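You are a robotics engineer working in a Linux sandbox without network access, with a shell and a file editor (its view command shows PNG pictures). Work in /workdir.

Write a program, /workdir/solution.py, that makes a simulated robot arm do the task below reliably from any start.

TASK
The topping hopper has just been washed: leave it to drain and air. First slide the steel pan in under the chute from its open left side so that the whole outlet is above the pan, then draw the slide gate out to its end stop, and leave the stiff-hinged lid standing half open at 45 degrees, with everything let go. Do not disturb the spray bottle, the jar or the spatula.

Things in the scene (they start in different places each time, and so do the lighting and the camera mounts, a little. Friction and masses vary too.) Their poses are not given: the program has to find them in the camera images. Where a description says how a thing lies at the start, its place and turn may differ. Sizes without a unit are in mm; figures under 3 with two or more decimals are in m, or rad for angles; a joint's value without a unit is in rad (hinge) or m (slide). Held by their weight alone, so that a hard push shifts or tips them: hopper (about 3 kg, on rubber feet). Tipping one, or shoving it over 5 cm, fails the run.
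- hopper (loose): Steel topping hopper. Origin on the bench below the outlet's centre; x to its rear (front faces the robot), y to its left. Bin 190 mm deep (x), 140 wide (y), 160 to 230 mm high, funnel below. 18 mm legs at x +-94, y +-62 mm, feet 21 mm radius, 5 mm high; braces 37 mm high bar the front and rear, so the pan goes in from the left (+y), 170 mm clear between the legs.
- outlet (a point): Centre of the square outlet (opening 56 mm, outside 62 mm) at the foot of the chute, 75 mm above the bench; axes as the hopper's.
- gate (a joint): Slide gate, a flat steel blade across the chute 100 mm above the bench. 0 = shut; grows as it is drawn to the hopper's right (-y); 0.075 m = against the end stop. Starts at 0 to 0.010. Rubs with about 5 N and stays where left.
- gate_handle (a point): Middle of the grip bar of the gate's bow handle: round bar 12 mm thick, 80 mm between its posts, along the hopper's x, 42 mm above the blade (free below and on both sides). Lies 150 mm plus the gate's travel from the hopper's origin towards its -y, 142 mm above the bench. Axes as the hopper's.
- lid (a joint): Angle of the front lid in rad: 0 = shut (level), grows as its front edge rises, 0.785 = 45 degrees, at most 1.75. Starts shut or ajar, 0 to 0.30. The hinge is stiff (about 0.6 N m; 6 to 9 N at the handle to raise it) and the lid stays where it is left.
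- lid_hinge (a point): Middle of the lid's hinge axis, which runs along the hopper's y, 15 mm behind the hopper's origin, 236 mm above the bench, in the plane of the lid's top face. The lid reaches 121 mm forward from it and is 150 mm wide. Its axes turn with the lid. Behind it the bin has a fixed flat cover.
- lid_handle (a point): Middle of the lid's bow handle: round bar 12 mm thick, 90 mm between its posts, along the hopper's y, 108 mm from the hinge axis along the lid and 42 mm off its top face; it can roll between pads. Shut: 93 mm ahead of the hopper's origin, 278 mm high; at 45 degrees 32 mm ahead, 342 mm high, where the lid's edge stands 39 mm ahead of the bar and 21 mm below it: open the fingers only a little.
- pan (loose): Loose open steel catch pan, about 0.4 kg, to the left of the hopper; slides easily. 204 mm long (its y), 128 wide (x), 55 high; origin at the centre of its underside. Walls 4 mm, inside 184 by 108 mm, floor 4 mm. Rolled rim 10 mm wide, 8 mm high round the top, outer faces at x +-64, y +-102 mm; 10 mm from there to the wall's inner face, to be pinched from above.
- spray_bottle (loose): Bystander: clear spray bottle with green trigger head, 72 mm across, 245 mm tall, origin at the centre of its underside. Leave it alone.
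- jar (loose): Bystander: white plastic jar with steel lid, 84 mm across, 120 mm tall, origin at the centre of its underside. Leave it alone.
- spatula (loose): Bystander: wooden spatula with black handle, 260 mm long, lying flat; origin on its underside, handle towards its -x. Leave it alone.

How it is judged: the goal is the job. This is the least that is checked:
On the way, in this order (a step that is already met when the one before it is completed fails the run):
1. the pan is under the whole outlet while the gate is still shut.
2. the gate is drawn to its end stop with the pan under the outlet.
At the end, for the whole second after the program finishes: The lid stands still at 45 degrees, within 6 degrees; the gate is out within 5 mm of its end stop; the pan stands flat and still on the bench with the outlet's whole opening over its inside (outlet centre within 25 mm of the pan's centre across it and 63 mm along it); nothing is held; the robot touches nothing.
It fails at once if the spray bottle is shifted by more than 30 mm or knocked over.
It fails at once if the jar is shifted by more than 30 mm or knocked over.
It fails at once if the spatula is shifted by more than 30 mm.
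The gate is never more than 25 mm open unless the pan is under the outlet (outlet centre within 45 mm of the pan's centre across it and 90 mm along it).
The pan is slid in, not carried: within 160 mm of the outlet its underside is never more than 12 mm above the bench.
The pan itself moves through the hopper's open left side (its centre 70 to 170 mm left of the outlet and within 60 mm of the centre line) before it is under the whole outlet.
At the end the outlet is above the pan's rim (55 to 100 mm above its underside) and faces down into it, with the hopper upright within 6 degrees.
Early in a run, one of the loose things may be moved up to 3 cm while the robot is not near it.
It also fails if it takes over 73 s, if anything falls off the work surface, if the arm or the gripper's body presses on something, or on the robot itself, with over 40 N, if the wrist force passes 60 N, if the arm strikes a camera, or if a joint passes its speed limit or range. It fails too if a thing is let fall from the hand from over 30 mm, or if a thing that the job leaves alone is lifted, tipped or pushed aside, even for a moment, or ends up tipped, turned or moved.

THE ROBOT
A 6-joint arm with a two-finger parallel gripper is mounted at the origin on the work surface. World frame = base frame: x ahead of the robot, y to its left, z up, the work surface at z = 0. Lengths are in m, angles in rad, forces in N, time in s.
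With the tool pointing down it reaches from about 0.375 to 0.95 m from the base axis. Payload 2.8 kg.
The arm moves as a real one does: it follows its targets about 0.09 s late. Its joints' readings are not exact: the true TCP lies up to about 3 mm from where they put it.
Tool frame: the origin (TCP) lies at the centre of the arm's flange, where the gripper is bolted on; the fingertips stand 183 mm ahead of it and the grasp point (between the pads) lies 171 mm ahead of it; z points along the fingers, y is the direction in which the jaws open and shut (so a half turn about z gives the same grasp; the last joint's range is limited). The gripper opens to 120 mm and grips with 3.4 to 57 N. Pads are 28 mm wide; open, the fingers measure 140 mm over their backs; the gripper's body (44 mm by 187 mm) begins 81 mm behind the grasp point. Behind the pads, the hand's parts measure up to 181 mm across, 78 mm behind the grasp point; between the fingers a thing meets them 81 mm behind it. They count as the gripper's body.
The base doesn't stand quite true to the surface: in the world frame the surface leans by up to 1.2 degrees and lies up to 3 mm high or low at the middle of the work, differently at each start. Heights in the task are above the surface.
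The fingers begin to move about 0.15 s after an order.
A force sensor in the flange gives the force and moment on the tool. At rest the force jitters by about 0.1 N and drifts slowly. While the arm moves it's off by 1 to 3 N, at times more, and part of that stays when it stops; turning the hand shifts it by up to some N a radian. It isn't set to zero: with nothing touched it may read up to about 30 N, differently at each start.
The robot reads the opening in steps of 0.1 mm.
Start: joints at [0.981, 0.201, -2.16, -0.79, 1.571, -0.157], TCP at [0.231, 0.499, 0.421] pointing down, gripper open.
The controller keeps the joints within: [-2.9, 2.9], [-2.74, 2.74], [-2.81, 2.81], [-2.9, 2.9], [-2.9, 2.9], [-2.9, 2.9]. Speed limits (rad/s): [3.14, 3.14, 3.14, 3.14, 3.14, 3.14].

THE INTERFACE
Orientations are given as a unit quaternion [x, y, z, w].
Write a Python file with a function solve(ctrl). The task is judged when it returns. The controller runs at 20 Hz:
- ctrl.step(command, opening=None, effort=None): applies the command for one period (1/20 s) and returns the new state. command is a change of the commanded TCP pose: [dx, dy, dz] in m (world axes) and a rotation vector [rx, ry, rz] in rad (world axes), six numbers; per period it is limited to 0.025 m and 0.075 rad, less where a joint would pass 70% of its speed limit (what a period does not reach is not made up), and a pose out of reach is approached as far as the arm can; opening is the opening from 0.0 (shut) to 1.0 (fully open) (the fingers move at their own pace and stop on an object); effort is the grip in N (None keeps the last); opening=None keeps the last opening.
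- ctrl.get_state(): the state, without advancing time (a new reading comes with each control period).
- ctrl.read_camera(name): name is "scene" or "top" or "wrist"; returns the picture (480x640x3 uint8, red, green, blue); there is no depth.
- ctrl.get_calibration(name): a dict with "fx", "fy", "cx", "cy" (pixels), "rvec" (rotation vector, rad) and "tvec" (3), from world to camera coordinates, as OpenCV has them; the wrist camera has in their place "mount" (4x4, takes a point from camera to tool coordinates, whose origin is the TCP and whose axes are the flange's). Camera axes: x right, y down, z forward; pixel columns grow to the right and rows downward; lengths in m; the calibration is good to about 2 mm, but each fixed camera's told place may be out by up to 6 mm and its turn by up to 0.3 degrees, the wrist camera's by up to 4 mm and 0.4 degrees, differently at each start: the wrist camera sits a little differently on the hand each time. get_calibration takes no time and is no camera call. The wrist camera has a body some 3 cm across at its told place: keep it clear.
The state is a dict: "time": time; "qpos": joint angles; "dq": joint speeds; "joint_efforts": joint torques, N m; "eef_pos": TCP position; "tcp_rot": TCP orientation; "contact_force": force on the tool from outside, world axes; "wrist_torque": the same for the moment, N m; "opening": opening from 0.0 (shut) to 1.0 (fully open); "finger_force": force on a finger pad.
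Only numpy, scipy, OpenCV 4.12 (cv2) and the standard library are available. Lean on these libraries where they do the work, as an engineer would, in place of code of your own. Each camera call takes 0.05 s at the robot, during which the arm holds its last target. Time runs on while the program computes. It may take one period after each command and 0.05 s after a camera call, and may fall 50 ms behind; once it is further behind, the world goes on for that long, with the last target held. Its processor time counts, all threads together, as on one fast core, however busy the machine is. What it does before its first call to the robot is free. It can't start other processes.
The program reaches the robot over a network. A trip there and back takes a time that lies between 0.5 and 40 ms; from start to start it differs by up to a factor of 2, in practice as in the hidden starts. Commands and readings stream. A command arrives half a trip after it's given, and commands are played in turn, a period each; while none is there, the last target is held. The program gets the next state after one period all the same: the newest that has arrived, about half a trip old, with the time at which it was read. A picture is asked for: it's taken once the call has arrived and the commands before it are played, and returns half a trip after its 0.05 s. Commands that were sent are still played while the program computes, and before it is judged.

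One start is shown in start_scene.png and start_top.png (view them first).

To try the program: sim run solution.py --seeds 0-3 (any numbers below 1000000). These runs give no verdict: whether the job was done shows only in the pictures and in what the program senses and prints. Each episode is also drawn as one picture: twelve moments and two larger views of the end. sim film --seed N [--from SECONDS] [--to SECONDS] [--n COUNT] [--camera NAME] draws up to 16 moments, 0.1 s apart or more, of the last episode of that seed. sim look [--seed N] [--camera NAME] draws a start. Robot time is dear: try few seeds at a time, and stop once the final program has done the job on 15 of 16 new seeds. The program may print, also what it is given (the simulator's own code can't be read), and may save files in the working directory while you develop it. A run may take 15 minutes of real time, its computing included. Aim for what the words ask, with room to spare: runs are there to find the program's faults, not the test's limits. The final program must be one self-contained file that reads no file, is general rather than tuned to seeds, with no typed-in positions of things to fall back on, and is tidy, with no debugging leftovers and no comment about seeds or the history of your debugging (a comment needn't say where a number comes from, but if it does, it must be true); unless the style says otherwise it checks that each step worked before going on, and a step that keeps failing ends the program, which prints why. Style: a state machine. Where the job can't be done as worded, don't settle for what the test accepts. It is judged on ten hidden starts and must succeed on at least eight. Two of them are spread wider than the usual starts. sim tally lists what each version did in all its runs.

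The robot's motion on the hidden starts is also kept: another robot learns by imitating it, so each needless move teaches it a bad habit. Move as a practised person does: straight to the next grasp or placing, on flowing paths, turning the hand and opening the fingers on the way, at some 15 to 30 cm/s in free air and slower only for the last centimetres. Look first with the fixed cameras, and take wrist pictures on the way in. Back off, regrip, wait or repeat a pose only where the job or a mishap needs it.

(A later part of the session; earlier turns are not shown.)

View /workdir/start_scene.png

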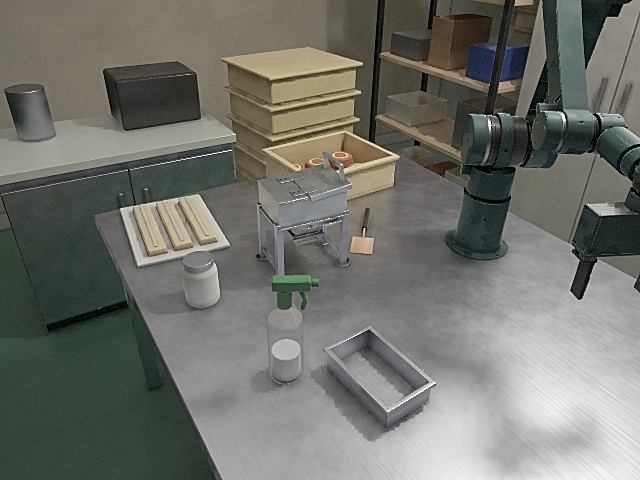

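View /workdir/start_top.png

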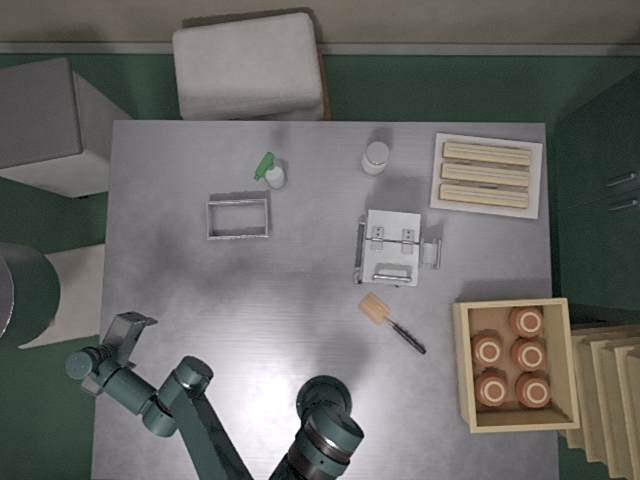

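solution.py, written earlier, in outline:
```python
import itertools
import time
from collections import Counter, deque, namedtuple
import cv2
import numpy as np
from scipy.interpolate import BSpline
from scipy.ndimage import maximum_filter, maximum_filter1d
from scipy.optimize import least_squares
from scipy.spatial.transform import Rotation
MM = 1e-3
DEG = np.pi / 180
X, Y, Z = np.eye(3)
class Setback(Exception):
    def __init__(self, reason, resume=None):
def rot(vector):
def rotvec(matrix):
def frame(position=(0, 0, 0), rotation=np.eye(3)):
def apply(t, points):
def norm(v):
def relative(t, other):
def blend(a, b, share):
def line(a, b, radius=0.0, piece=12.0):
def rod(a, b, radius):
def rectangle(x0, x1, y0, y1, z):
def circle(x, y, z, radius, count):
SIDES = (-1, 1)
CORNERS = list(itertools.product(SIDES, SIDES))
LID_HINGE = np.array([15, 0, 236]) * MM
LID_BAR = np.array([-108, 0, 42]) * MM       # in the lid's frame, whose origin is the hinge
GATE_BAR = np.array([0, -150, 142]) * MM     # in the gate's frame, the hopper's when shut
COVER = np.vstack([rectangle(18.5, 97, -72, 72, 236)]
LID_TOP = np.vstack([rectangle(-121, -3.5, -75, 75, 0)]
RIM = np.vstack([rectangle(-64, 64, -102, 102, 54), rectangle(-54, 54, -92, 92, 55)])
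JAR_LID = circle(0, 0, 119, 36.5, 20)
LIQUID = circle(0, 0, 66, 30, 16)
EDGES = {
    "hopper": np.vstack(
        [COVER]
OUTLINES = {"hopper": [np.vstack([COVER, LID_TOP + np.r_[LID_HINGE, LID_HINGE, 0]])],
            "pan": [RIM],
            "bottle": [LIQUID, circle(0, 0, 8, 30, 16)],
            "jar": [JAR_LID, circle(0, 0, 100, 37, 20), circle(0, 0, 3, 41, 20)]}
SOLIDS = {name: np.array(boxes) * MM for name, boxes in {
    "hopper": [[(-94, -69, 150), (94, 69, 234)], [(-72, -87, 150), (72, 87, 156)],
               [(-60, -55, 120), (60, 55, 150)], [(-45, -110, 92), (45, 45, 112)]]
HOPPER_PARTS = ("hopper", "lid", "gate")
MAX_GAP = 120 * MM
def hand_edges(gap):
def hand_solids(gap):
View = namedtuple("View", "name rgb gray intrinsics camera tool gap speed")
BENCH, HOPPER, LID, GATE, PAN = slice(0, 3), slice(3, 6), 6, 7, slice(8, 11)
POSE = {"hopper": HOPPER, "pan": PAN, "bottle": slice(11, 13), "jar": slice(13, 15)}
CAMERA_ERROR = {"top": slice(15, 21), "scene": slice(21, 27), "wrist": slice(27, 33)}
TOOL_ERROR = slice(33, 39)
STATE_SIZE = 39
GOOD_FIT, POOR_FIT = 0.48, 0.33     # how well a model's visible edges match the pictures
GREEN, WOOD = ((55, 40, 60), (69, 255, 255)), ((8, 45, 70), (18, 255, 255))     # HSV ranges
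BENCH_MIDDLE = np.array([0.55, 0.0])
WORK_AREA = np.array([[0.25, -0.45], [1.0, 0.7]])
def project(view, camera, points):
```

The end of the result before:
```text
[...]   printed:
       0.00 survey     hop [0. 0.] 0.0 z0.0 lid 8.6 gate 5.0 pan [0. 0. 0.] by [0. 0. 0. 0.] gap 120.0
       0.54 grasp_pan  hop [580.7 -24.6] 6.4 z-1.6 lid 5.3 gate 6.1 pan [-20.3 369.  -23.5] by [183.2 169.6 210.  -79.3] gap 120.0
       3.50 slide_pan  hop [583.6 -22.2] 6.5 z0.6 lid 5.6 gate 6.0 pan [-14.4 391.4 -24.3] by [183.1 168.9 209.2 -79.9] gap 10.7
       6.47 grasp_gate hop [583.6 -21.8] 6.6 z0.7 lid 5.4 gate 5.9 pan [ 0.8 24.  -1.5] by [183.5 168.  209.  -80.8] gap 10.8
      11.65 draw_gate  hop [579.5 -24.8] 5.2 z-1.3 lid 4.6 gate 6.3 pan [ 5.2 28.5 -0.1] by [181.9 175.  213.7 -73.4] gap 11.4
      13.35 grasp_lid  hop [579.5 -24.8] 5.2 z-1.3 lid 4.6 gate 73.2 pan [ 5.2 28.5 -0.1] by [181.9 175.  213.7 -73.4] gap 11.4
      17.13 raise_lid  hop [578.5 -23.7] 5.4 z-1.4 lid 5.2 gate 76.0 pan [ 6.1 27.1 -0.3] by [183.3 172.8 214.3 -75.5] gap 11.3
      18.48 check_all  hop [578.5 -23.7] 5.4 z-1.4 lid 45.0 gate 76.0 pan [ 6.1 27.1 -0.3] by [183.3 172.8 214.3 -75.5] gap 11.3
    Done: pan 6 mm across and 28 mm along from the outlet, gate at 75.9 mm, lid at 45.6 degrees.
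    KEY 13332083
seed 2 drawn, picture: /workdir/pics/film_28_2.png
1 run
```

View /workdir/pics/film_28_2.png

```bash
cd /workdir; cat > insp.py <<'E'
import sys,pickle
from solution import *
np.set_printoptions(precision=1,suppress=True,linewidth=200)
s=int(sys.argv[1]);log,pics,fits=pickle.load(open(f'data/r{s:03d}.pkl','rb'))
names=sys.argv[2:]
prev=None
for l in log:
    st=l['st'];m=Robot.tool_of(st)@frame(GRASP_POINT)
    if any(l['name'].startswith(n) for n in names) : print('%.2f'%st['time'],l['name'][:9],'v%.2f'%l['speed'],'p',m[:3,3]*1e3,'e',(m[:3,3]-l['pose'][:3,3])*1e3,'F',l['force'],'give',l['give']*1e3,'gap %.1f ff %.0f'%(st['opening']*120,st['finger_force']))
T=[]
for f in fits:
    d=f['x']-f['x0'];print('%.2f'%f['t'],f['name'],[pics[i][0] for i in f['views']],{k:round(float(v),2) for k,v in f['r'].items()},'dhop',d[3:6]*[1e3,1e3,57],'dpan',d[8:11]*[1e3,1e3,57],'bench',f['x'][:3]*[1e3,57,57],'mnt',f['x'][27:30]*1e3)
    for i in f['views']:
        v=View(*pics[i])
        if v.name!='wrist' or 'hand' in f['r']: continue
        v=v._replace(gray=v.rgb[...,0]);w=World();w.x=f['x'];w.placed={'hopper','lid','gate','pan','bottle','jar'}
        im=cv2.convertScaleAbs(v.rgb[...,::-1],alpha=1.25)
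        for p in f['r']:
            for q in project(v,w.part_to_camera(v,p,w.x),w.visible_edges(v,p)).mean(1): cv2.circle(im,tuple(np.rint(q).astype(int)),1,(0,0,255),-1)
        cv2.putText(im,'%.2f %s'%(f['t'],f['name']),(5,20),0,.7,(0,255,255),2);T.append(im)
T+=[T[0]*0]*(-len(T)%3);cv2.imwrite('a.png',np.vstack([np.hstack(T[i:i+3]) for i in range(0,len(T),3)]))
E
python3 insp.py 2 slide draw raise check
```

View /workdir/a.png

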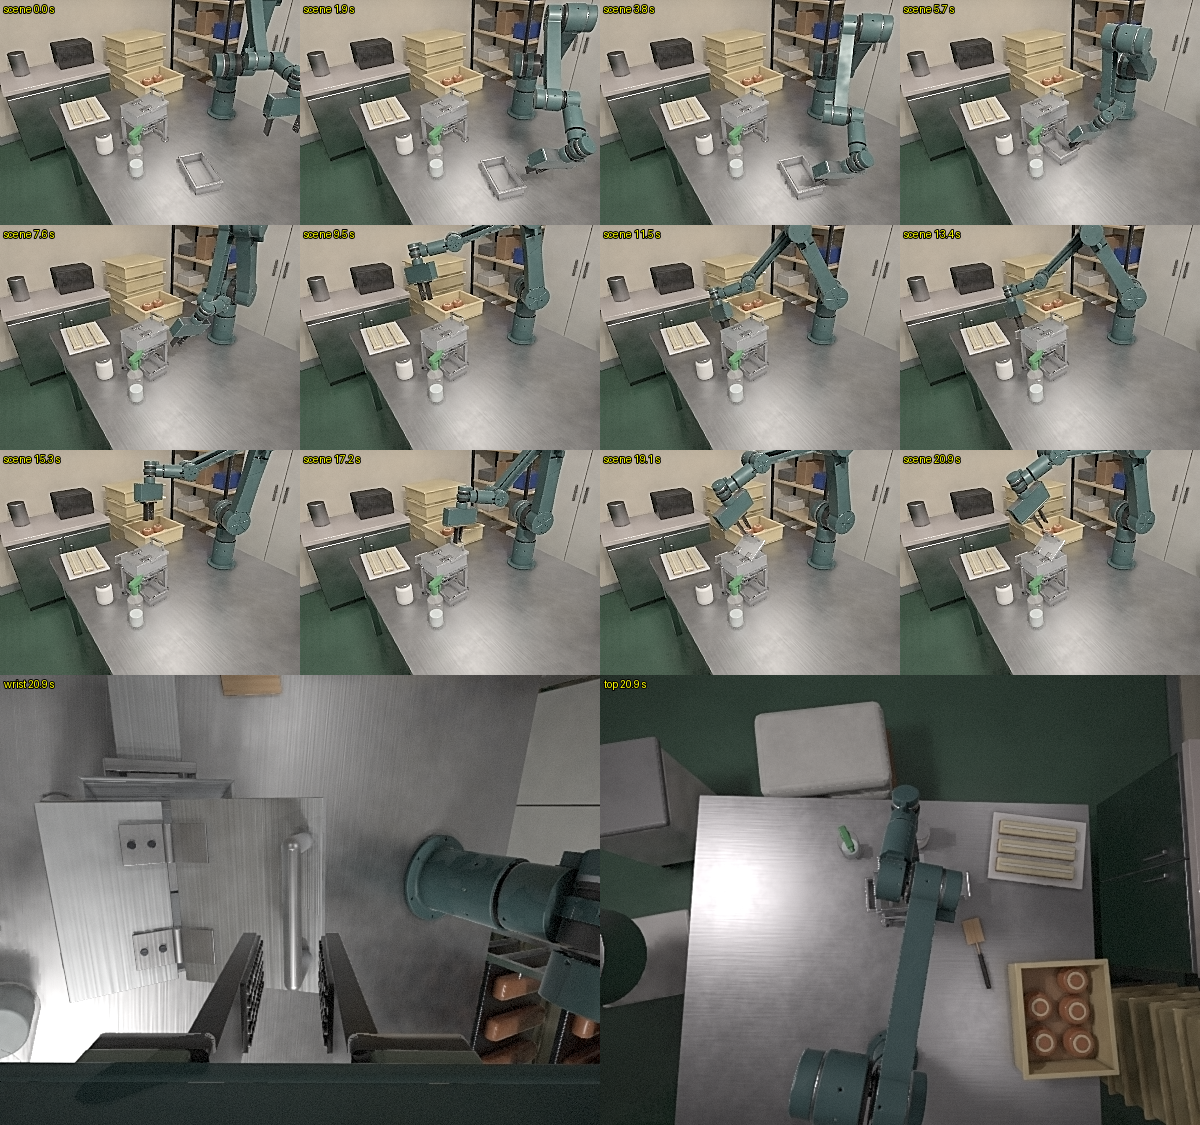

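```text
3.61 slide_pan v0.03 p [485.8 435.6  53.7] e [0.3 0.  0.5] F [ 1.4 -0.4  1.5] give [0. 0. 0.] gap 10.7 ff 25
3.66 slide_pan v0.07 p [485.8 435.6  53.7] e [0.2 1.8 0.5] F [ 0.4 -0.5  2.6] give [0. 0. 0.] gap 10.7 ff 25
3.71 slide_pan v0.10 p [485.9 435.5  53.7] e [0.1 5.2 0.5] F [ 0.1 -0.2  3.7] give [0.  0.  0.1] gap 10.7 ff 25
3.76 slide_pan v0.14 p [486.7 433.4  53.6] e [0.5 8.3 0.5] F [-2.1  3.2  9.1] give [0.  0.  0.5] gap 10.7 ff 25
3.81 slide_pan v0.17 p [487.6 428.2  53.6] e [ 0.9 10.   0.1] F [-2.8  5.6 13.9] give [0. 0. 1.] gap 10.7 ff 25
3.86 slide_pan v0.20 p [488.2 420.9  53.5] e [ 0.8 11.5 -0.3] F [-1.6  6.2 13.3] give [0.  0.  1.4] gap 10.7 ff 25
3.91 slide_pan v0.20 p [488.5 411.9  53.4] e [ 0.3 12.5 -0.8] F [-0.3  4.2 12.2] give [0.  0.  1.9] gap 10.7 ff 25
3.96 slide_pan v0.20 p [488.8 401.7  53.3] e [-0.1 12.2 -1.3] F [-0.8  5.6 11.1] give [0.  0.  2.4] gap 10.7 ff 25
4.01 slide_pan v0.20 p [489.2 391.1  53.1] e [-0.5 11.7 -1.8] F [-0.4  3.6  9. ] give [0.  0.  2.8] gap 10.7 ff 25
4.06 slide_pan v0.20 p [489.6 380.8  53. ] e [-0.9 11.3 -2.1] F [0.8 3.6 7.3] give [0.  0.  3.1] gap 10.7 ff 25
4.11 slide_pan v0.20 p [490.  370.6  52.9] e [-1.3 11.1 -2.4] F [1.  2.8 5.3] give [0.  0.  3.2] gap 10.7 ff 25
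4.16 slide_pan v0.20 p [490.6 360.5  52.8] e [-1.5 10.9 -2.6] F [-0.7  2.4  5.9] give [0.  0.  3.4] gap 10.7 ff 25
4.21 slide_pan v0.20 p [491.3 350.4  52.7] e [-1.7 10.8 -2.7] F [-2.2  2.7  4.9] give [0.  0.  3.6] gap 10.7 ff 25
4.26 slide_pan v0.20 p [491.9 340.4  52.6] e [-1.8 10.7 -2.9] F [-0.9  3.4  4.3] give [0.  0.  3.7] gap 10.7 ff 25
4.31 slide_pan v0.20 p [492.7 330.4  52.5] e [-1.9 10.7 -3. ] F [1.3 1.9 3.2] give [0.  0.  3.7] gap 10.7 ff 25
4.36 slide_pan v0.20 p [493.3 320.4  52.4] e [-2.2 10.7 -3. ] F [0.3 2.2 2.8] give [0.  0.  3.8] gap 10.7 ff 25
4.47 slide_pan v0.20 p [493.6 300.2  52.1] e [-2.7  0.4 -3.1] F [-0.7  1.7  0.6] give [0.  0.  3.8] gap 10.7 ff 25
4.52 slide_pan v0.20 p [494.2 298.2  53.1] e [-2.9  8.4 -2. ] F [-0.5 -2.6 -2.2] give [0.  0.  3.6] gap 10.7 ff 25
4.57 slide_pan v0.20 p [496.6 293.   55.7] e [-1.4 13.1  0.9] F [-2.7  3.6 -2.4] give [0.  0.  3.4] gap 10.8 ff 25
4.62 slide_pan v0.20 p [498.6 282.7  56.1] e [-0.2 12.8  1.6] F [ 0.4  5.1 -1.8] give [0.  0.  3.3] gap 10.8 ff 25
4.67 slide_pan v0.19 p [498.5 272.   54.9] e [-1.1 12.1  0.6] F [ 2.4  0.9 -1.4] give [0.  0.  3.2] gap 10.8 ff 25
4.72 slide_pan v0.17 p [498.5 261.8  53.8] e [-1.9 11.1 -0.3] F [ 0.3  1.2 -2.2] give [0. 0. 3.] gap 10.7 ff 25
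4.77 slide_pan v0.18 p [499.5 252.2  53.6] e [-1.5 10.  -0.2] F [ 0.   0.5 -2.2] give [0.  0.  2.8] gap 10.7 ff 25
4.82 slide_pan v0.17 p [500.6 243.9  53.7] e [-0.9 10.8  0.2] F [ 1.1  0.7 -3.4] give [0.  0.  2.6] gap 10.7 ff 25
4.87 slide_pan v0.15 p [501.3 235.3  53.6] e [-0.6 10.5  0.4] F [ 1.   2.6 -2.5] give [0.  0.  2.4] gap 10.7 ff 25
4.92 slide_pan v0.14 p [501.8 226.8  53.1] e [-0.6  9.5  0.2] F [ 0.5  1.4 -2.7] give [0.  0.  2.2] gap 10.7 ff 25
4.97 slide_pan v0.13 p [502.2 219.1  52.7] e [-0.6  8.7  0. ] F [-0.   0.2 -3.4] give [0. 0. 2.] gap 10.7 ff 25
5.02 slide_pan v0.12 p [502.8 212.2  52.4] e [-0.5  8.1  0.1] F [-0.8  0.5 -3. ] give [0.  0.  1.8] gap 10.7 ff 25
5.07 slide_pan v0.11 p [503.5 205.9  52.4] e [-0.2  7.7  0.3] F [-0.5  1.8 -3.6] give [0.  0.  1.6] gap 10.7 ff 25
5.12 slide_pan v0.11 p [504.1 199.9  52.2] e [0.  7.4 0.5] F [-0.2  0.8 -3.1] give [0.  0.  1.3] gap 10.7 ff 25
5.17 slide_pan v0.11 p [504.6 194.2  52.1] e [0.2 7.2 0.6] F [-0.3  0.5 -3.4] give [0.  0.  1.1] gap 10.7 ff 25
5.22 slide_pan v0.11 p [505.1 188.7  51.9] e [0.3 7.1 0.8] F [-0.1  1.  -3.2] give [0.  0.  0.9] gap 10.7 ff 25
5.27 slide_pan v0.11 p [505.6 183.1  51.8] e [0.5 7.  0.9] F [-0.4  0.8 -3.4] give [0.  0.  0.6] gap 10.7 ff 25
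5.32 slide_pan v0.11 p [506.1 177.5  51.7] e [0.6 6.9 1.1] F [ 0.5  1.3 -2.8] give [0.  0.  0.4] gap 10.7 ff 25
5.37 slide_pan v0.11 p [506.6 172.   51.4] e [0.7 6.9 1. ] F [ 0.4  1.5 -3.5] give [0.  0.  0.2] gap 10.7 ff 25
5.42 slide_pan v0.11 p [507.  166.6  51.1] e [0.7 6.9 1.1] F [-0.5  2.5 -3. ] give [ 0.  0. -0.] gap 10.7 ff 25
5.47 slide_pan v0.11 p [507.5 161.1  50.9] e [0.8 6.9 1.2] F [-0.9  2.5 -2.2] give [ 0.   0.  -0.2] gap 10.7 ff 25
5.52 slide_pan v0.11 p [508.  155.5  50.7] e [0.9 6.9 1.2] F [-0.1  0.7 -2.7] give [ 0.   0.  -0.4] gap 10.7 ff 25
5.57 slide_pan v0.11 p [508.5 150.1  50.6] e [1.1 6.9 1.4] F [-1.2  1.8 -1.8] give [ 0.   0.  -0.5] gap 10.7 ff 25
5.62 slide_pan v0.11 p [509.1 144.6  50.5] e [1.2 6.9 1.5] F [-0.4  2.4 -1.3] give [ 0.   0.  -0.6] gap 10.7 ff 25
5.67 slide_pan v0.11 p [509.7 139.1  50.5] e [1.4 6.9 1.6] F [-0.1  1.6 -0.8] give [ 0.   0.  -0.7] gap 10.7 ff 25
5.72 slide_pan v0.11 p [510.3 133.6  50.4] e [1.5 6.9 1.7] F [ 0.4  1.4 -1.5] give [ 0.   0.  -0.8] gap 10.7 ff 25
5.77 slide_pan v0.11 p [510.9 128.1  50.3] e [1.5 6.9 1.8] F [ 0.6  1.2 -0.2] give [ 0.   0.  -0.8] gap 10.7 ff 25
5.82 slide_pan v0.11 p [511.5 122.6  50.3] e [1.6 6.9 1.9] F [0.2 0.9 0.6] give [ 0.   0.  -0.8] gap 10.8 ff 25
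5.87 slide_pan v0.11 p [512.  117.2  50.2] e [1.7 6.9 1.9] F [ 0.   1.7 -0.4] give [ 0.   0.  -0.9] gap 10.8 ff 25
5.92 slide_pan v0.11 p [512.6 111.7  50.1] e [1.7 6.8 1.9] F [-0.3  0.4  0. ] give [ 0.   0.  -0.9] gap 10.8 ff 25
5.97 slide_pan v0.11 p [513.3 106.2  50.1] e [1.8 6.8 2. ] F [-0.8  1.8  0.1] give [ 0.   0.  -0.9] gap 10.8 ff 25
6.02 slide_pan v0.11 p [513.9 100.7  50. ] e [1.8 6.8 2. ] F [-0.6  2.6  0.2] give [ 0.  0. -1.] gap 10.8 ff 25
6.07 slide_pan v0.11 p [514.5  95.2  49.9] e [1.8 6.7 2. ] F [-0.2  2.3 -0.4] give [ 0.  0. -1.] gap 10.8 ff 25
6.12 slide_pan v0.11 p [515.1  89.7  49.9] e [1.8 6.7 2. ] F [-0.8  2.   0.8] give [ 0.  0. -1.] gap 10.8 ff 25
6.17 slide_pan v0.11 p [515.5  83.9  49.8] e [1.6 6.4 2. ] F [-0.2  2.   0.5] give [ 0.  0. -1.] gap 10.8 ff 25
6.22 slide_pan v0.11 p [515.9  78.1  49.7] e [1.3 6.1 2. ] F [0.1 2.1 1.4] give [ 0.  0. -1.] gap 10.8 ff 25
6.27 slide_pan v0.10 p [516.3  72.4  49.7] e [1.  5.8 2. ] F [0.6 1.9 2.2] give [ 0.  0. -1.] gap 10.8 ff 25
6.32 slide_pan v0.08 p [516.8  66.7  49.6] e [0.8 5.3 2. ] F [0.1 0.8 2.7] give [ 0.  0. -1.] gap 10.8 ff 25
6.37 slide_pan v0.06 p [517.2  61.5  49.5] e [0.8 4.1 2. ] F [0.4 2.2 4.2] give [ 0.   0.  -0.9] gap 10.8 ff 25
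6.42 slide_pan v0.04 p [517.6  57.1  49.4] e [0.7 2.9 1.8] F [-0.2  3.3  5. ] give [ 0.   0.  -0.8] gap 10.8 ff 25
6.47 slide_pan v0.01 p [517.9  53.9  49.4] e [0.8 1.8 1.7] F [-0.2  2.7  5.7] give [ 0.   0.  -0.6] gap 10.8 ff 25
11.70 draw_gate v0.03 p [ 593.1 -181.9  138.8] e [0.  1.6 0.4] F [-2.5  3.9  3.3] give [0. 0. 0.] gap 11.4 ff 25
11.75 draw_gate v0.07 p [ 593.1 -182.1  138.8] e [-0.1  3.2  0.4] F [-6.1  2.3  8.5] give [0. 0. 0.] gap 11.4 ff 25
11.80 draw_gate v0.10 p [ 593.1 -182.1  138.8] e [-0.4  6.6  0.5] F [-4.6  3.7  7.8] give [0. 0. 0.] gap 11.4 ff 25
11.85 draw_gate v0.10 p [ 593.3 -182.8  138.6] e [-0.7 11.   0.3] F [-6.5  3.   9.8] give [0. 0. 0.] gap 11.4 ff 25
11.90 draw_gate v0.10 p [ 593.6 -186.1  138.1] e [-0.8 12.6 -0.1] F [-9.6  5.5 14.4] give [0. 0. 0.] gap 11.4 ff 25
11.95 draw_gate v0.10 p [ 594.1 -190.7  137.7] e [-0.8 13.  -0.4] F [-9.   5.5 11.6] give [0. 0. 0.] gap 11.4 ff 25
12.00 draw_gate v0.10 p [ 594.7 -195.6  137.6] e [-0.7 13.  -0.5] F [-7.3  5.8 10.7] give [0. 0. 0.] gap 11.4 ff 25
12.05 draw_gate v0.10 p [ 595.3 -200.7  137.5] e [-0.5 12.9 -0.5] F [-7.8  5.3 10.5] give [0. 0. 0.] gap 11.4 ff 25
12.10 draw_gate v0.10 p [ 595.8 -205.7  137.4] e [-0.5 12.9 -0.5] F [-7.8  5.6  9.6] give [0. 0. 0.] gap 11.4 ff 25
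12.15 draw_gate v0.10 p [ 596.3 -210.5  137.2] e [-0.4 13.  -0.6] F [-7.9  6.3  8.6] give [0. 0. 0.] gap 11.4 ff 25
12.20 draw_gate v0.10 p [ 596.9 -215.4  137.1] e [-0.3 13.1 -0.7] F [-6.7  6.9  8.5] give [0. 0. 0.] gap 11.4 ff 25
12.25 draw_gate v0.10 p [ 597.4 -220.3  136.9] e [-0.2 13.2 -0.8] F [-6.3  5.2  8.2] give [0. 0. 0.] gap 11.4 ff 25
12.30 draw_gate v0.08 p [ 598.  -225.3  136.8] e [-0.1 13.2 -0.9] F [-5.6  5.9  7.4] give [0. 0. 0.] gap 11.4 ff 25
12.35 draw_gate v0.06 p [ 598.5 -230.1  136.6] e [ 0.1 12.4 -0.9] F [-5.4  6.1  7.8] give [0. 0. 0.] gap 11.4 ff 25
12.40 draw_gate v0.04 p [ 599.  -234.3  136.6] e [ 0.3 11.3 -1. ] F [-4.9  5.7  7.4] give [0. 0. 0.] gap 11.4 ff 25
12.45 draw_gate v0.01 p [ 599.3 -237.5  136.6] e [ 0.4 10.  -0.9] F [-5.3  5.7  7.3] give [0. 0. 0.] gap 11.4 ff 25
12.50 draw_gate v0.01 p [ 599.6 -239.6  136.6] e [ 0.6  8.6 -0.9] F [-5.   5.2  7.2] give [0. 0. 0.] gap 11.4 ff 25
12.55 draw_gate v0.01 p [ 599.7 -240.5  136.6] e [ 0.7  8.2 -0.9] F [-4.5  3.8  6.5] give [0. 0. 0.] gap 11.4 ff 25
12.60 draw_gate v0.01 p [ 599.7 -241.   136.6] e [ 0.7  8.4 -0.9] F [-5.   4.3  7. ] give [0. 0. 0.] gap 11.4 ff 25
12.65 draw_gate v0.01 p [ 599.8 -241.4  136.6] e [ 0.7  8.5 -0.9] F [-5.5  4.5  6.7] give [0. 0. 0.] gap 11.4 ff 25
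12.70 draw_gate v0.01 p [ 599.8 -242.   136.6] e [ 0.7  8.6 -0.9] F [-5.4  4.6  7.2] give [0. 0. 0.] gap 11.4 ff 25
12.75 draw_gate v0.01 p [ 599.9 -242.5  136.6] e [ 0.7  8.6 -0.9] F [-5.2  4.1  7.7] give [0. 0. 0.] gap 11.4 ff 25
12.80 draw_gate v0.01 p [ 599.9 -243.1  136.6] e [ 0.7  8.6 -0.9] F [-4.9  5.   7.2] give [0. 0. 0.] gap 11.4 ff 25
12.85 draw_gate v0.01 p [ 600.  -243.7  136.5] e [ 0.7  8.6 -0.9] F [-5.1  5.2  7. ] give [0. 0. 0.] gap 11.4 ff 25
12.90 draw_gate v0.01 p [ 600.1 -244.3  136.5] e [ 0.7  8.6 -0.9] F [-5.7  5.   7.8] give [0. 0. 0.] gap 11.4 ff 25
12.95 draw_gate v0.01 p [ 600.1 -244.9  136.5] e [ 0.7  8.7 -0.9] F [-5.4  5.   7. ] give [0. 0. 0.] gap 11.4 ff 25
13.00 draw_gate v0.01 p [ 600.2 -245.4  136.5] e [ 0.7  8.7 -0.9] F [-4.8  4.5  7.2] give [0. 0. 0.] gap 11.4 ff 25
13.05 draw_gate v0.01 p [ 600.3 -246.   136.5] e [ 0.7  8.7 -0.9] F [-4.9  4.8  6.9] give [0. 0. 0.] gap 11.4 ff 25
13.10 draw_gate v0.01 p [ 600.3 -246.6  136.5] e [ 0.7  8.7 -1. ] F [-4.5  5.4  6.7] give [0. 0. 0.] gap 11.4 ff 25
13.15 draw_gate v0.01 p [ 600.4 -247.2  136.4] e [ 0.8  8.7 -1. ] F [-4.6  5.1  7.1] give [0. 0. 0.] gap 11.4 ff 25
13.20 draw_gate v0.01 p [ 600.5 -247.8  136.4] e [ 0.8  8.7 -1. ] F [-4.7  4.8  7.1] give [0. 0. 0.] gap 11.4 ff 25
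13.25 draw_gate v0.01 p [ 600.5 -248.4  136.4] e [ 0.8  8.7 -1. ] F [-5.1  5.   6.7] give [0. 0. 0.] gap 11.4 ff 25
13.30 draw_gate v0.00 p [ 600.6 -249.   136.4] e [ 0.8  8.7 -1. ] F [-5.2  5.4  7.4] give [0. 0. 0.] gap 11.4 ff 25
13.35 draw_gate v0.00 p [ 600.7 -249.6  136.4] e [ 0.8  8.4 -1. ] F [-5.1  5.4  7.2] give [0. 0. 0.] gap 11.4 ff 25
17.18 raise_lid v0.03 p [488.6 -35.3 285.8] e [-0.2  0.4  0.1] F [ 1.7  0.3 -2.4] give [ 0.  0. -0.] gap 11.3 ff 35
17.23 raise_lid v0.07 p [488.6 -35.3 285.8] e [-0.6  0.4 -0.6] F [ 2.8 -0.  -3.4] give [ 0.1  0.  -0.1] gap 11.3 ff 35
17.28 raise_lid v0.10 p [488.5 -35.3 285.7] e [-1.5  0.3 -2.1] F [ 3.9  0.2 -2.6] give [ 0.3  0.  -0.1] gap 11.3 ff 35
17.33 raise_lid v0.14 p [488.4 -35.3 285.2] e [-2.9  0.2 -4.8] F [ 4.1 -0.7  2.2] give [ 0.3  0.  -0.2] gap 11.3 ff 35
17.38 raise_lid v0.15 p [488.5 -35.3 285.1] e [-4.6  0.  -7.8] F [-5.   0.9  7.9] give [-0. -0.  0.] gap 11.3 ff 35
17.43 raise_lid v0.15 p [488.5 -35.3 285.4] e [ -6.1  -0.  -10.9] F [-5.   0.1  2.3] give [-0.2 -0.   0.1] gap 11.3 ff 35
17.48 raise_lid v0.15 p [489.9 -35.2 288.1] e [ -6.5  -0.  -11.3] F [-1.8 -2.  -6.4] give [-0.2 -0.   0.1] gap 11.3 ff 35
17.53 raise_lid v0.15 p [492.3 -35.  292.7] e [-6.2  0.  -9.7] F [-2.4 -2.3 -5.8] give [-0.2 -0.   0.1] gap 11.3 ff 35
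17.58 raise_lid v0.15 p [495.  -34.7 297.5] e [-5.6  0.1 -7.8] F [ 2.7 -1.4 -8.5] give [ 0.1  0.  -0. ] gap 11.3 ff 35
17.63 raise_lid v0.15 p [497.2 -34.5 300.7] e [-5.9  0.1 -7.2] F [  6.3  -2.7 -11.1] give [ 0.4  0.  -0.4] gap 11.3 ff 35
17.68 raise_lid v0.15 p [499.  -34.4 303.1] e [-6.8  0.  -7.3] F [ 2.6 -2.3 -9.3] give [ 0.7  0.1 -0.6] gap 11.3 ff 35
17.73 raise_lid v0.15 p [501.  -34.3 305.5] e [-7.5 -0.1 -7.4] F [-4.4 -1.3 -5.7] give [ 0.7  0.1 -0.6] gap 11.3 ff 35
17.78 raise_lid v0.15 p [503.7 -34.  308.2] e [-7.3 -0.1 -7.3] F [-10.8  -0.6  -0.9] give [ 0.5  0.  -0.4] gap 11.3 ff 35
17.83 raise_lid v0.15 p [506.5 -33.8 311. ] e [-6.8  0.  -7.2] F [-10.7  -0.2  -0.1] give [ 0.3  0.  -0.1] gap 11.3 ff 35
17.88 raise_lid v0.15 p [509.  -33.6 313.8] e [-6.8  0.  -7.1] F [-8.1 -0.1  0.2] give [0.1 0.  0. ] gap 11.3 ff 35
17.93 raise_lid v0.15 p [511.5 -33.4 316.5] e [-6.9  0.  -7. ] F [-9.6  0.   0.5] give [-0.1 -0.   0.2] gap 11.3 ff 35
17.98 raise_lid v0.15 p [514.1 -33.1 319.1] e [-6.8  0.  -6.8] F [-10.8  -0.7   1.3] give [-0.3 -0.   0.5] gap 11.3 ff 35
18.03 raise_lid v0.15 p [516.9 -32.9 321.7] e [-6.7  0.1 -6.7] F [-10.5   1.1   2.6] give [-0.5 -0.1  0.8] gap 11.3 ff 35
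18.08 raise_lid v0.15 p [519.6 -32.7 324.2] e [-6.7  0.1 -6.6] F [-10.3  -1.    3.4] give [-0.7 -0.1  1.1] gap 11.3 ff 35
18.13 raise_lid v0.15 p [522.4 -32.4 326.6] e [-6.7  0.1 -6.5] F [-10.4   0.8   3.5] give [-0.9 -0.1  1.5] gap 11.3 ff 35
18.18 raise_lid v0.14 p [525.2 -32.1 329. ] e [-6.7  0.1 -6.4] F [-10.    1.1   3.3] give [-1.1 -0.1  1.8] gap 11.3 ff 35
18.23 raise_lid v0.12 p [528.2 -31.9 331.2] e [-6.6  0.1 -6.2] F [-9.9  0.4  3.9] give [-1.3 -0.1  2.1] gap 11.3 ff 35
18.28 raise_lid v0.11 p [531.1 -31.6 333.3] e [-6.1  0.2 -5.9] F [-9.9  0.8  4.3] give [-1.5 -0.2  2.4] gap 11.3 ff 35
18.33 raise_lid v0.09 p [533.8 -31.4 335. ] e [-5.5  0.3 -5.7] F [-10.4   1.3   5.1] give [-1.6 -0.2  2.8] gap 11.3 ff 35
18.38 raise_lid v0.07 p [536.  -31.2 336.3] e [-5.   0.3 -5.6] F [-10.1   1.1   4.9] give [-1.8 -0.2  3.2] gap 11.3 ff 35
18.43 raise_lid v0.05 p [537.8 -31.  337.4] e [-4.4  0.4 -5.6] F [-9.8  0.8  5.5] give [-2.  -0.2  3.5] gap 11.3 ff 35
18.48 raise_lid v0.01 p [539.1 -30.8 338.2] e [-3.9  0.5 -5.7] F [-9.5  1.4  5. ] give [-2.2 -0.3  3.9] gap 11.3 ff 35
18.53 check_all v0.00 p [540.1 -30.7 338.7] e [-3.1  0.6 -5.7] F [-8.6  1.4  2.7] give [-2.3 -0.3  4.1] gap 11.3 ff 35
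18.58 check_all v0.00 p [540.4 -30.6 338.9] e [-2.8  0.7 -5.5] F [-7.9  1.3  1.4] give [-2.3 -0.3  4.1] gap 11.3 ff 35
18.63 check_all v0.00 p [540.4 -30.6 338.9] e [-2.8  0.7 -5.5] F [-7.3  1.4  0.5] give [-2.3 -0.3  4.1] gap 11.3 ff 35
18.68 check_all v0.00 p [541.2 -30.5 339.1] e [-1.9  0.9 -5.2] F [-6.   1.2 -0.9] give [-2.3 -0.3  4.1] gap 16.0 ff 0
18.73 check_all v0.00 p [541.7 -30.7 340.1] e [-1.4  0.6 -4.3] F [ 1.   0.8 -0.7] give [-2.3 -0.3  4.1] gap 22.5 ff 0
18.78 check_all v0.03 p [542.7 -30.7 340.9] e [-0.5  0.6 -3.4] F [-0.7  0.9 -0.8] give [0. 0. 0.] gap 24.8 ff 0
18.83 check_all v0.07 p [542.4 -30.8 341.6] e [-1.7  0.5 -4.2] F [0.8 1.5 0.1] give [0. 0. 0.] gap 25.6 ff 0
18.88 check_all v0.10 p [542.8 -30.8 343.7] e [-3.   0.4 -5.2] F [-0.4  0.5 -0.8] give [0. 0. 0.] gap 25.8 ff 0
18.93 check_all v0.14 p [544.8 -30.8 347.9] e [-3.6  0.2 -5.6] F [-0.5  0.2 -2.1] give [0. 0. 0.] gap 25.9 ff 0
18.98 check_all v0.17 p [548.  -30.7 353.5] e [-3.8  0.  -6.1] F [-0.1 -0.3  0.2] give [0. 0. 0.] gap 25.9 ff 0
19.03 check_all v0.18 p [551.7 -30.6 359.9] e [-4.5 -0.2 -7.2] F [-0.4  0.7 -0.6] give [0. 0. 0.] gap 26.1 ff 0
19.08 check_all v0.16 p [556.  -30.5 367.3] e [-4.5 -0.4 -7.5] F [-0.8 -0.2 -0.6] give [0. 0. 0.] gap 26.1 ff 0
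19.13 check_all v0.14 p [560.6 -30.4 375. ] e [-3.7 -0.7 -6.5] F [-0.  -0.5 -0.4] give [0. 0. 0.] gap 26.1 ff 0
19.18 check_all v0.12 p [564.9 -30.4 382.1] e [-2.8 -0.8 -5.4] F [ 1.5 -0.7  0.7] give [0. 0. 0.] gap 26.1 ff 0
19.23 check_all v0.10 p [568.4 -30.3 388.1] e [-2.3 -0.9 -4.6] F [ 0.4 -0.1  0.6] give [0. 0. 0.] gap 26.1 ff 0
19.28 check_all v0.08 p [571.2 -30.2 393.1] e [-1.9 -1.  -4. ] F [ 0.4 -0.4  0.7] give [0. 0. 0.] gap 26.1 ff 0
19.33 check_all v0.06 p [573.6 -30.  397.3] e [-1.5 -1.  -3.3] F [ 0.2 -0.1  0.8] give [0. 0. 0.] gap 26.1 ff 0
19.38 check_all v0.04 p [575.6 -29.8 400.7] e [-1.  -0.9 -2.5] F [-0.2 -0.3 -0.2] give [0. 0. 0.] gap 26.1 ff 0
19.43 check_all v0.01 p [577.  -29.5 403.2] e [-0.6 -0.6 -1.7] F [ 0.7  0.  -0.6] give [0. 0. 0.] gap 26.1 ff 0
19.48 check_all v0.00 p [577.8 -29.2 404.7] e [ 0.1 -0.4 -0.4] F [-0.2  0.7 -0.2] give [0. 0. 0.] gap 26.1 ff 0
19.53 check_all v0.00 p [577.8 -29.1 405.1] e [ 0.1 -0.3 -0. ] F [ 0.   0.5 -0. ] give [0. 0. 0.] gap 26.1 ff 0
0.17 survey ['top', 'scene'] {'hopper': 0.55, 'lid': 0.58, 'gate': 0.78} dhop [-2.9  3.2  0.4] dpan [0. 0. 0.] bench [-1.  -0.   0.2] mnt [0. 0. 0.]
0.17 survey ['top', 'scene'] {'pan': 0.58} dhop [-1.7 -1.   0. ] dpan [1.8 2.6 0.9] bench [-1.5  0.2  0.6] mnt [0. 0. 0.]
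0.17 survey ['top', 'scene'] {'bottle': 0.54} dhop [-0.5 -0.4  0. ] dpan [-0.5 -0.4 -0. ] bench [-1.4  0.2  0.6] mnt [0. 0. 0.]
0.17 survey ['top', 'scene'] {'jar': 0.57} dhop [-0.1 -0.3 -0. ] dpan [-0.1 -0.3 -0. ] bench [-1.4  0.2  0.6] mnt [0. 0. 0.]
0.17 survey ['wrist'] {'hand': 0.74} dhop [0. 0. 0.] dpan [0. 0. 0.] bench [-1.4  0.2  0.6] mnt [-0.1 -2.5 -1.5]
1.61 grasp_pan ['wrist'] {'pan': 0.41} dhop [ 2.9  1.8 -0. ] dpan [ 6.4  4.2 -0.7] bench [-2.1  0.4  0.7] mnt [ 0.1 -2.7 -1.6]
1.66 grasp_pan ['wrist'] {'pan': 0.3} dhop [-0.2  0.1 -0. ] dpan [2.1 1.7 2.1] bench [-0.6  0.1  0.6] mnt [ 0.  -2.4 -1.5]
2.07 grasp_pan ['wrist'] {'pan': 0.45} dhop [ 0.4  1.9 -0. ] dpan [ 1.3 10.7 -0.1] bench [-2.2  0.5  0.8] mnt [ 0.2 -2.7 -1.5]
2.12 grasp_pan ['wrist'] {'pan': 0.48} dhop [ 0.2 -0.1  0. ] dpan [16.3  3.7 -0.2] bench [-1.7  0.5  0.7] mnt [ 0.3 -2.7 -1.6]
3.28 grasp_pan ['top', 'scene'] {'hopper': 0.55, 'lid': 0.58, 'gate': 0.76} dhop [-0.3  0.1  0. ] dpan [-0. -0. -0.] bench [-1.5  0.4  0.7] mnt [ 0.3 -2.7 -1.6]
3.28 grasp_pan ['top', 'scene'] {'bottle': 0.54} dhop [ 0. -0.  0.] dpan [0. 0. 0.] bench [-1.5  0.5  0.7] mnt [ 0.3 -2.7 -1.6]
3.28 grasp_pan ['top', 'scene'] {'jar': 0.57} dhop [ 0.  0. -0.] dpan [0. 0. 0.] bench [-1.5  0.5  0.7] mnt [ 0.3 -2.7 -1.6]
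3.50 grasp_pan ['wrist'] {'pan': 0.5} dhop [0.  0.5 0. ] dpan [1.2 2.3 0.2] bench [0.6 0.4 0.8] mnt [ 0.3 -2.6 -1.5]
4.57 slide_pan ['scene'] {'hopper': 0.51, 'lid': 0.54, 'gate': 0.22} dhop [0.  0.4 0.2] dpan [-0. -0. -0.] bench [0.8 0.4 0.7] mnt [ 0.3 -2.7 -1.5]
4.62 slide_pan ['scene'] {'bottle': 0.54} dhop [0. 0. 0.] dpan [-0. -0.  0.] bench [0.8 0.4 0.7] mnt [ 0.3 -2.7 -1.5]
4.67 slide_pan ['scene'] {'jar': 0.59} dhop [-0.  0.  0.] dpan [-0. -0.  0.] bench [0.8 0.4 0.7] mnt [ 0.3 -2.7 -1.5]
4.72 slide_pan ['scene'] {'jar': 0.58} dhop [-0.4 -0.6 -0. ] dpan [-0. -0. -0.] bench [0.8 0.4 0.7] mnt [ 0.3 -2.7 -1.5]
7.28 grasp_gate ['wrist'] {'pan': 0.57, 'hopper': 0.43} dhop [-2.5 -1.4 -0.1] dpan [ 1.3  2.2 -0.3] bench [1.6 0.4 0.7] mnt [ 0.3 -2.7 -1.5]
9.94 grasp_gate ['wrist'] {'hopper': 0.5, 'lid': 0.53, 'gate': 0.38} dhop [-0.6 -1.  -1.1] dpan [-0.4 -0.1  0.2] bench [-0.4  0.3  0.8] mnt [-0.2 -2.4 -1.5]
10.45 grasp_gate ['wrist'] {'hopper': 0.56, 'lid': 0.57, 'gate': 0.37} dhop [-1.  -0.6 -0.2] dpan [-0.3 -0.1 -0. ] bench [-1.1  0.3  0.8] mnt [-0.2 -2.4 -1.5]
14.16 grasp_lid ['wrist'] {'hopper': 0.57, 'lid': 0.0, 'gate': 0.41} dhop [-0.  -0.2  0.1] dpan [-0. -0.  0.] bench [-0.1  0.3  0.8] mnt [-0.2 -2.4 -1.5]
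15.47 grasp_lid ['wrist'] {'hopper': 0.59, 'lid': 0.58, 'gate': 0.63} dhop [-0.7  1.4 -0.4] dpan [-0.  0.  0.] bench [0.3 0.3 0.8] mnt [-0.3 -2.5 -1.5]
15.93 grasp_lid ['wrist'] {'hopper': 0.54, 'lid': 0.63, 'gate': 0.0} dhop [-0.3 -0.1  0.4] dpan [-0.1 -0.1  0. ] bench [-1.2  0.3  0.7] mnt [-0.4 -2.6 -1.5]
19.59 check_all ['wrist'] {'hopper': 0.48, 'lid': 0.43, 'gate': 0.0} dhop [ 0.1 -1.3  0.4] dpan [-0.1 -0.1  0. ] bench [1.  0.3 0.7] mnt [-0.6 -2.6 -1.5]
```

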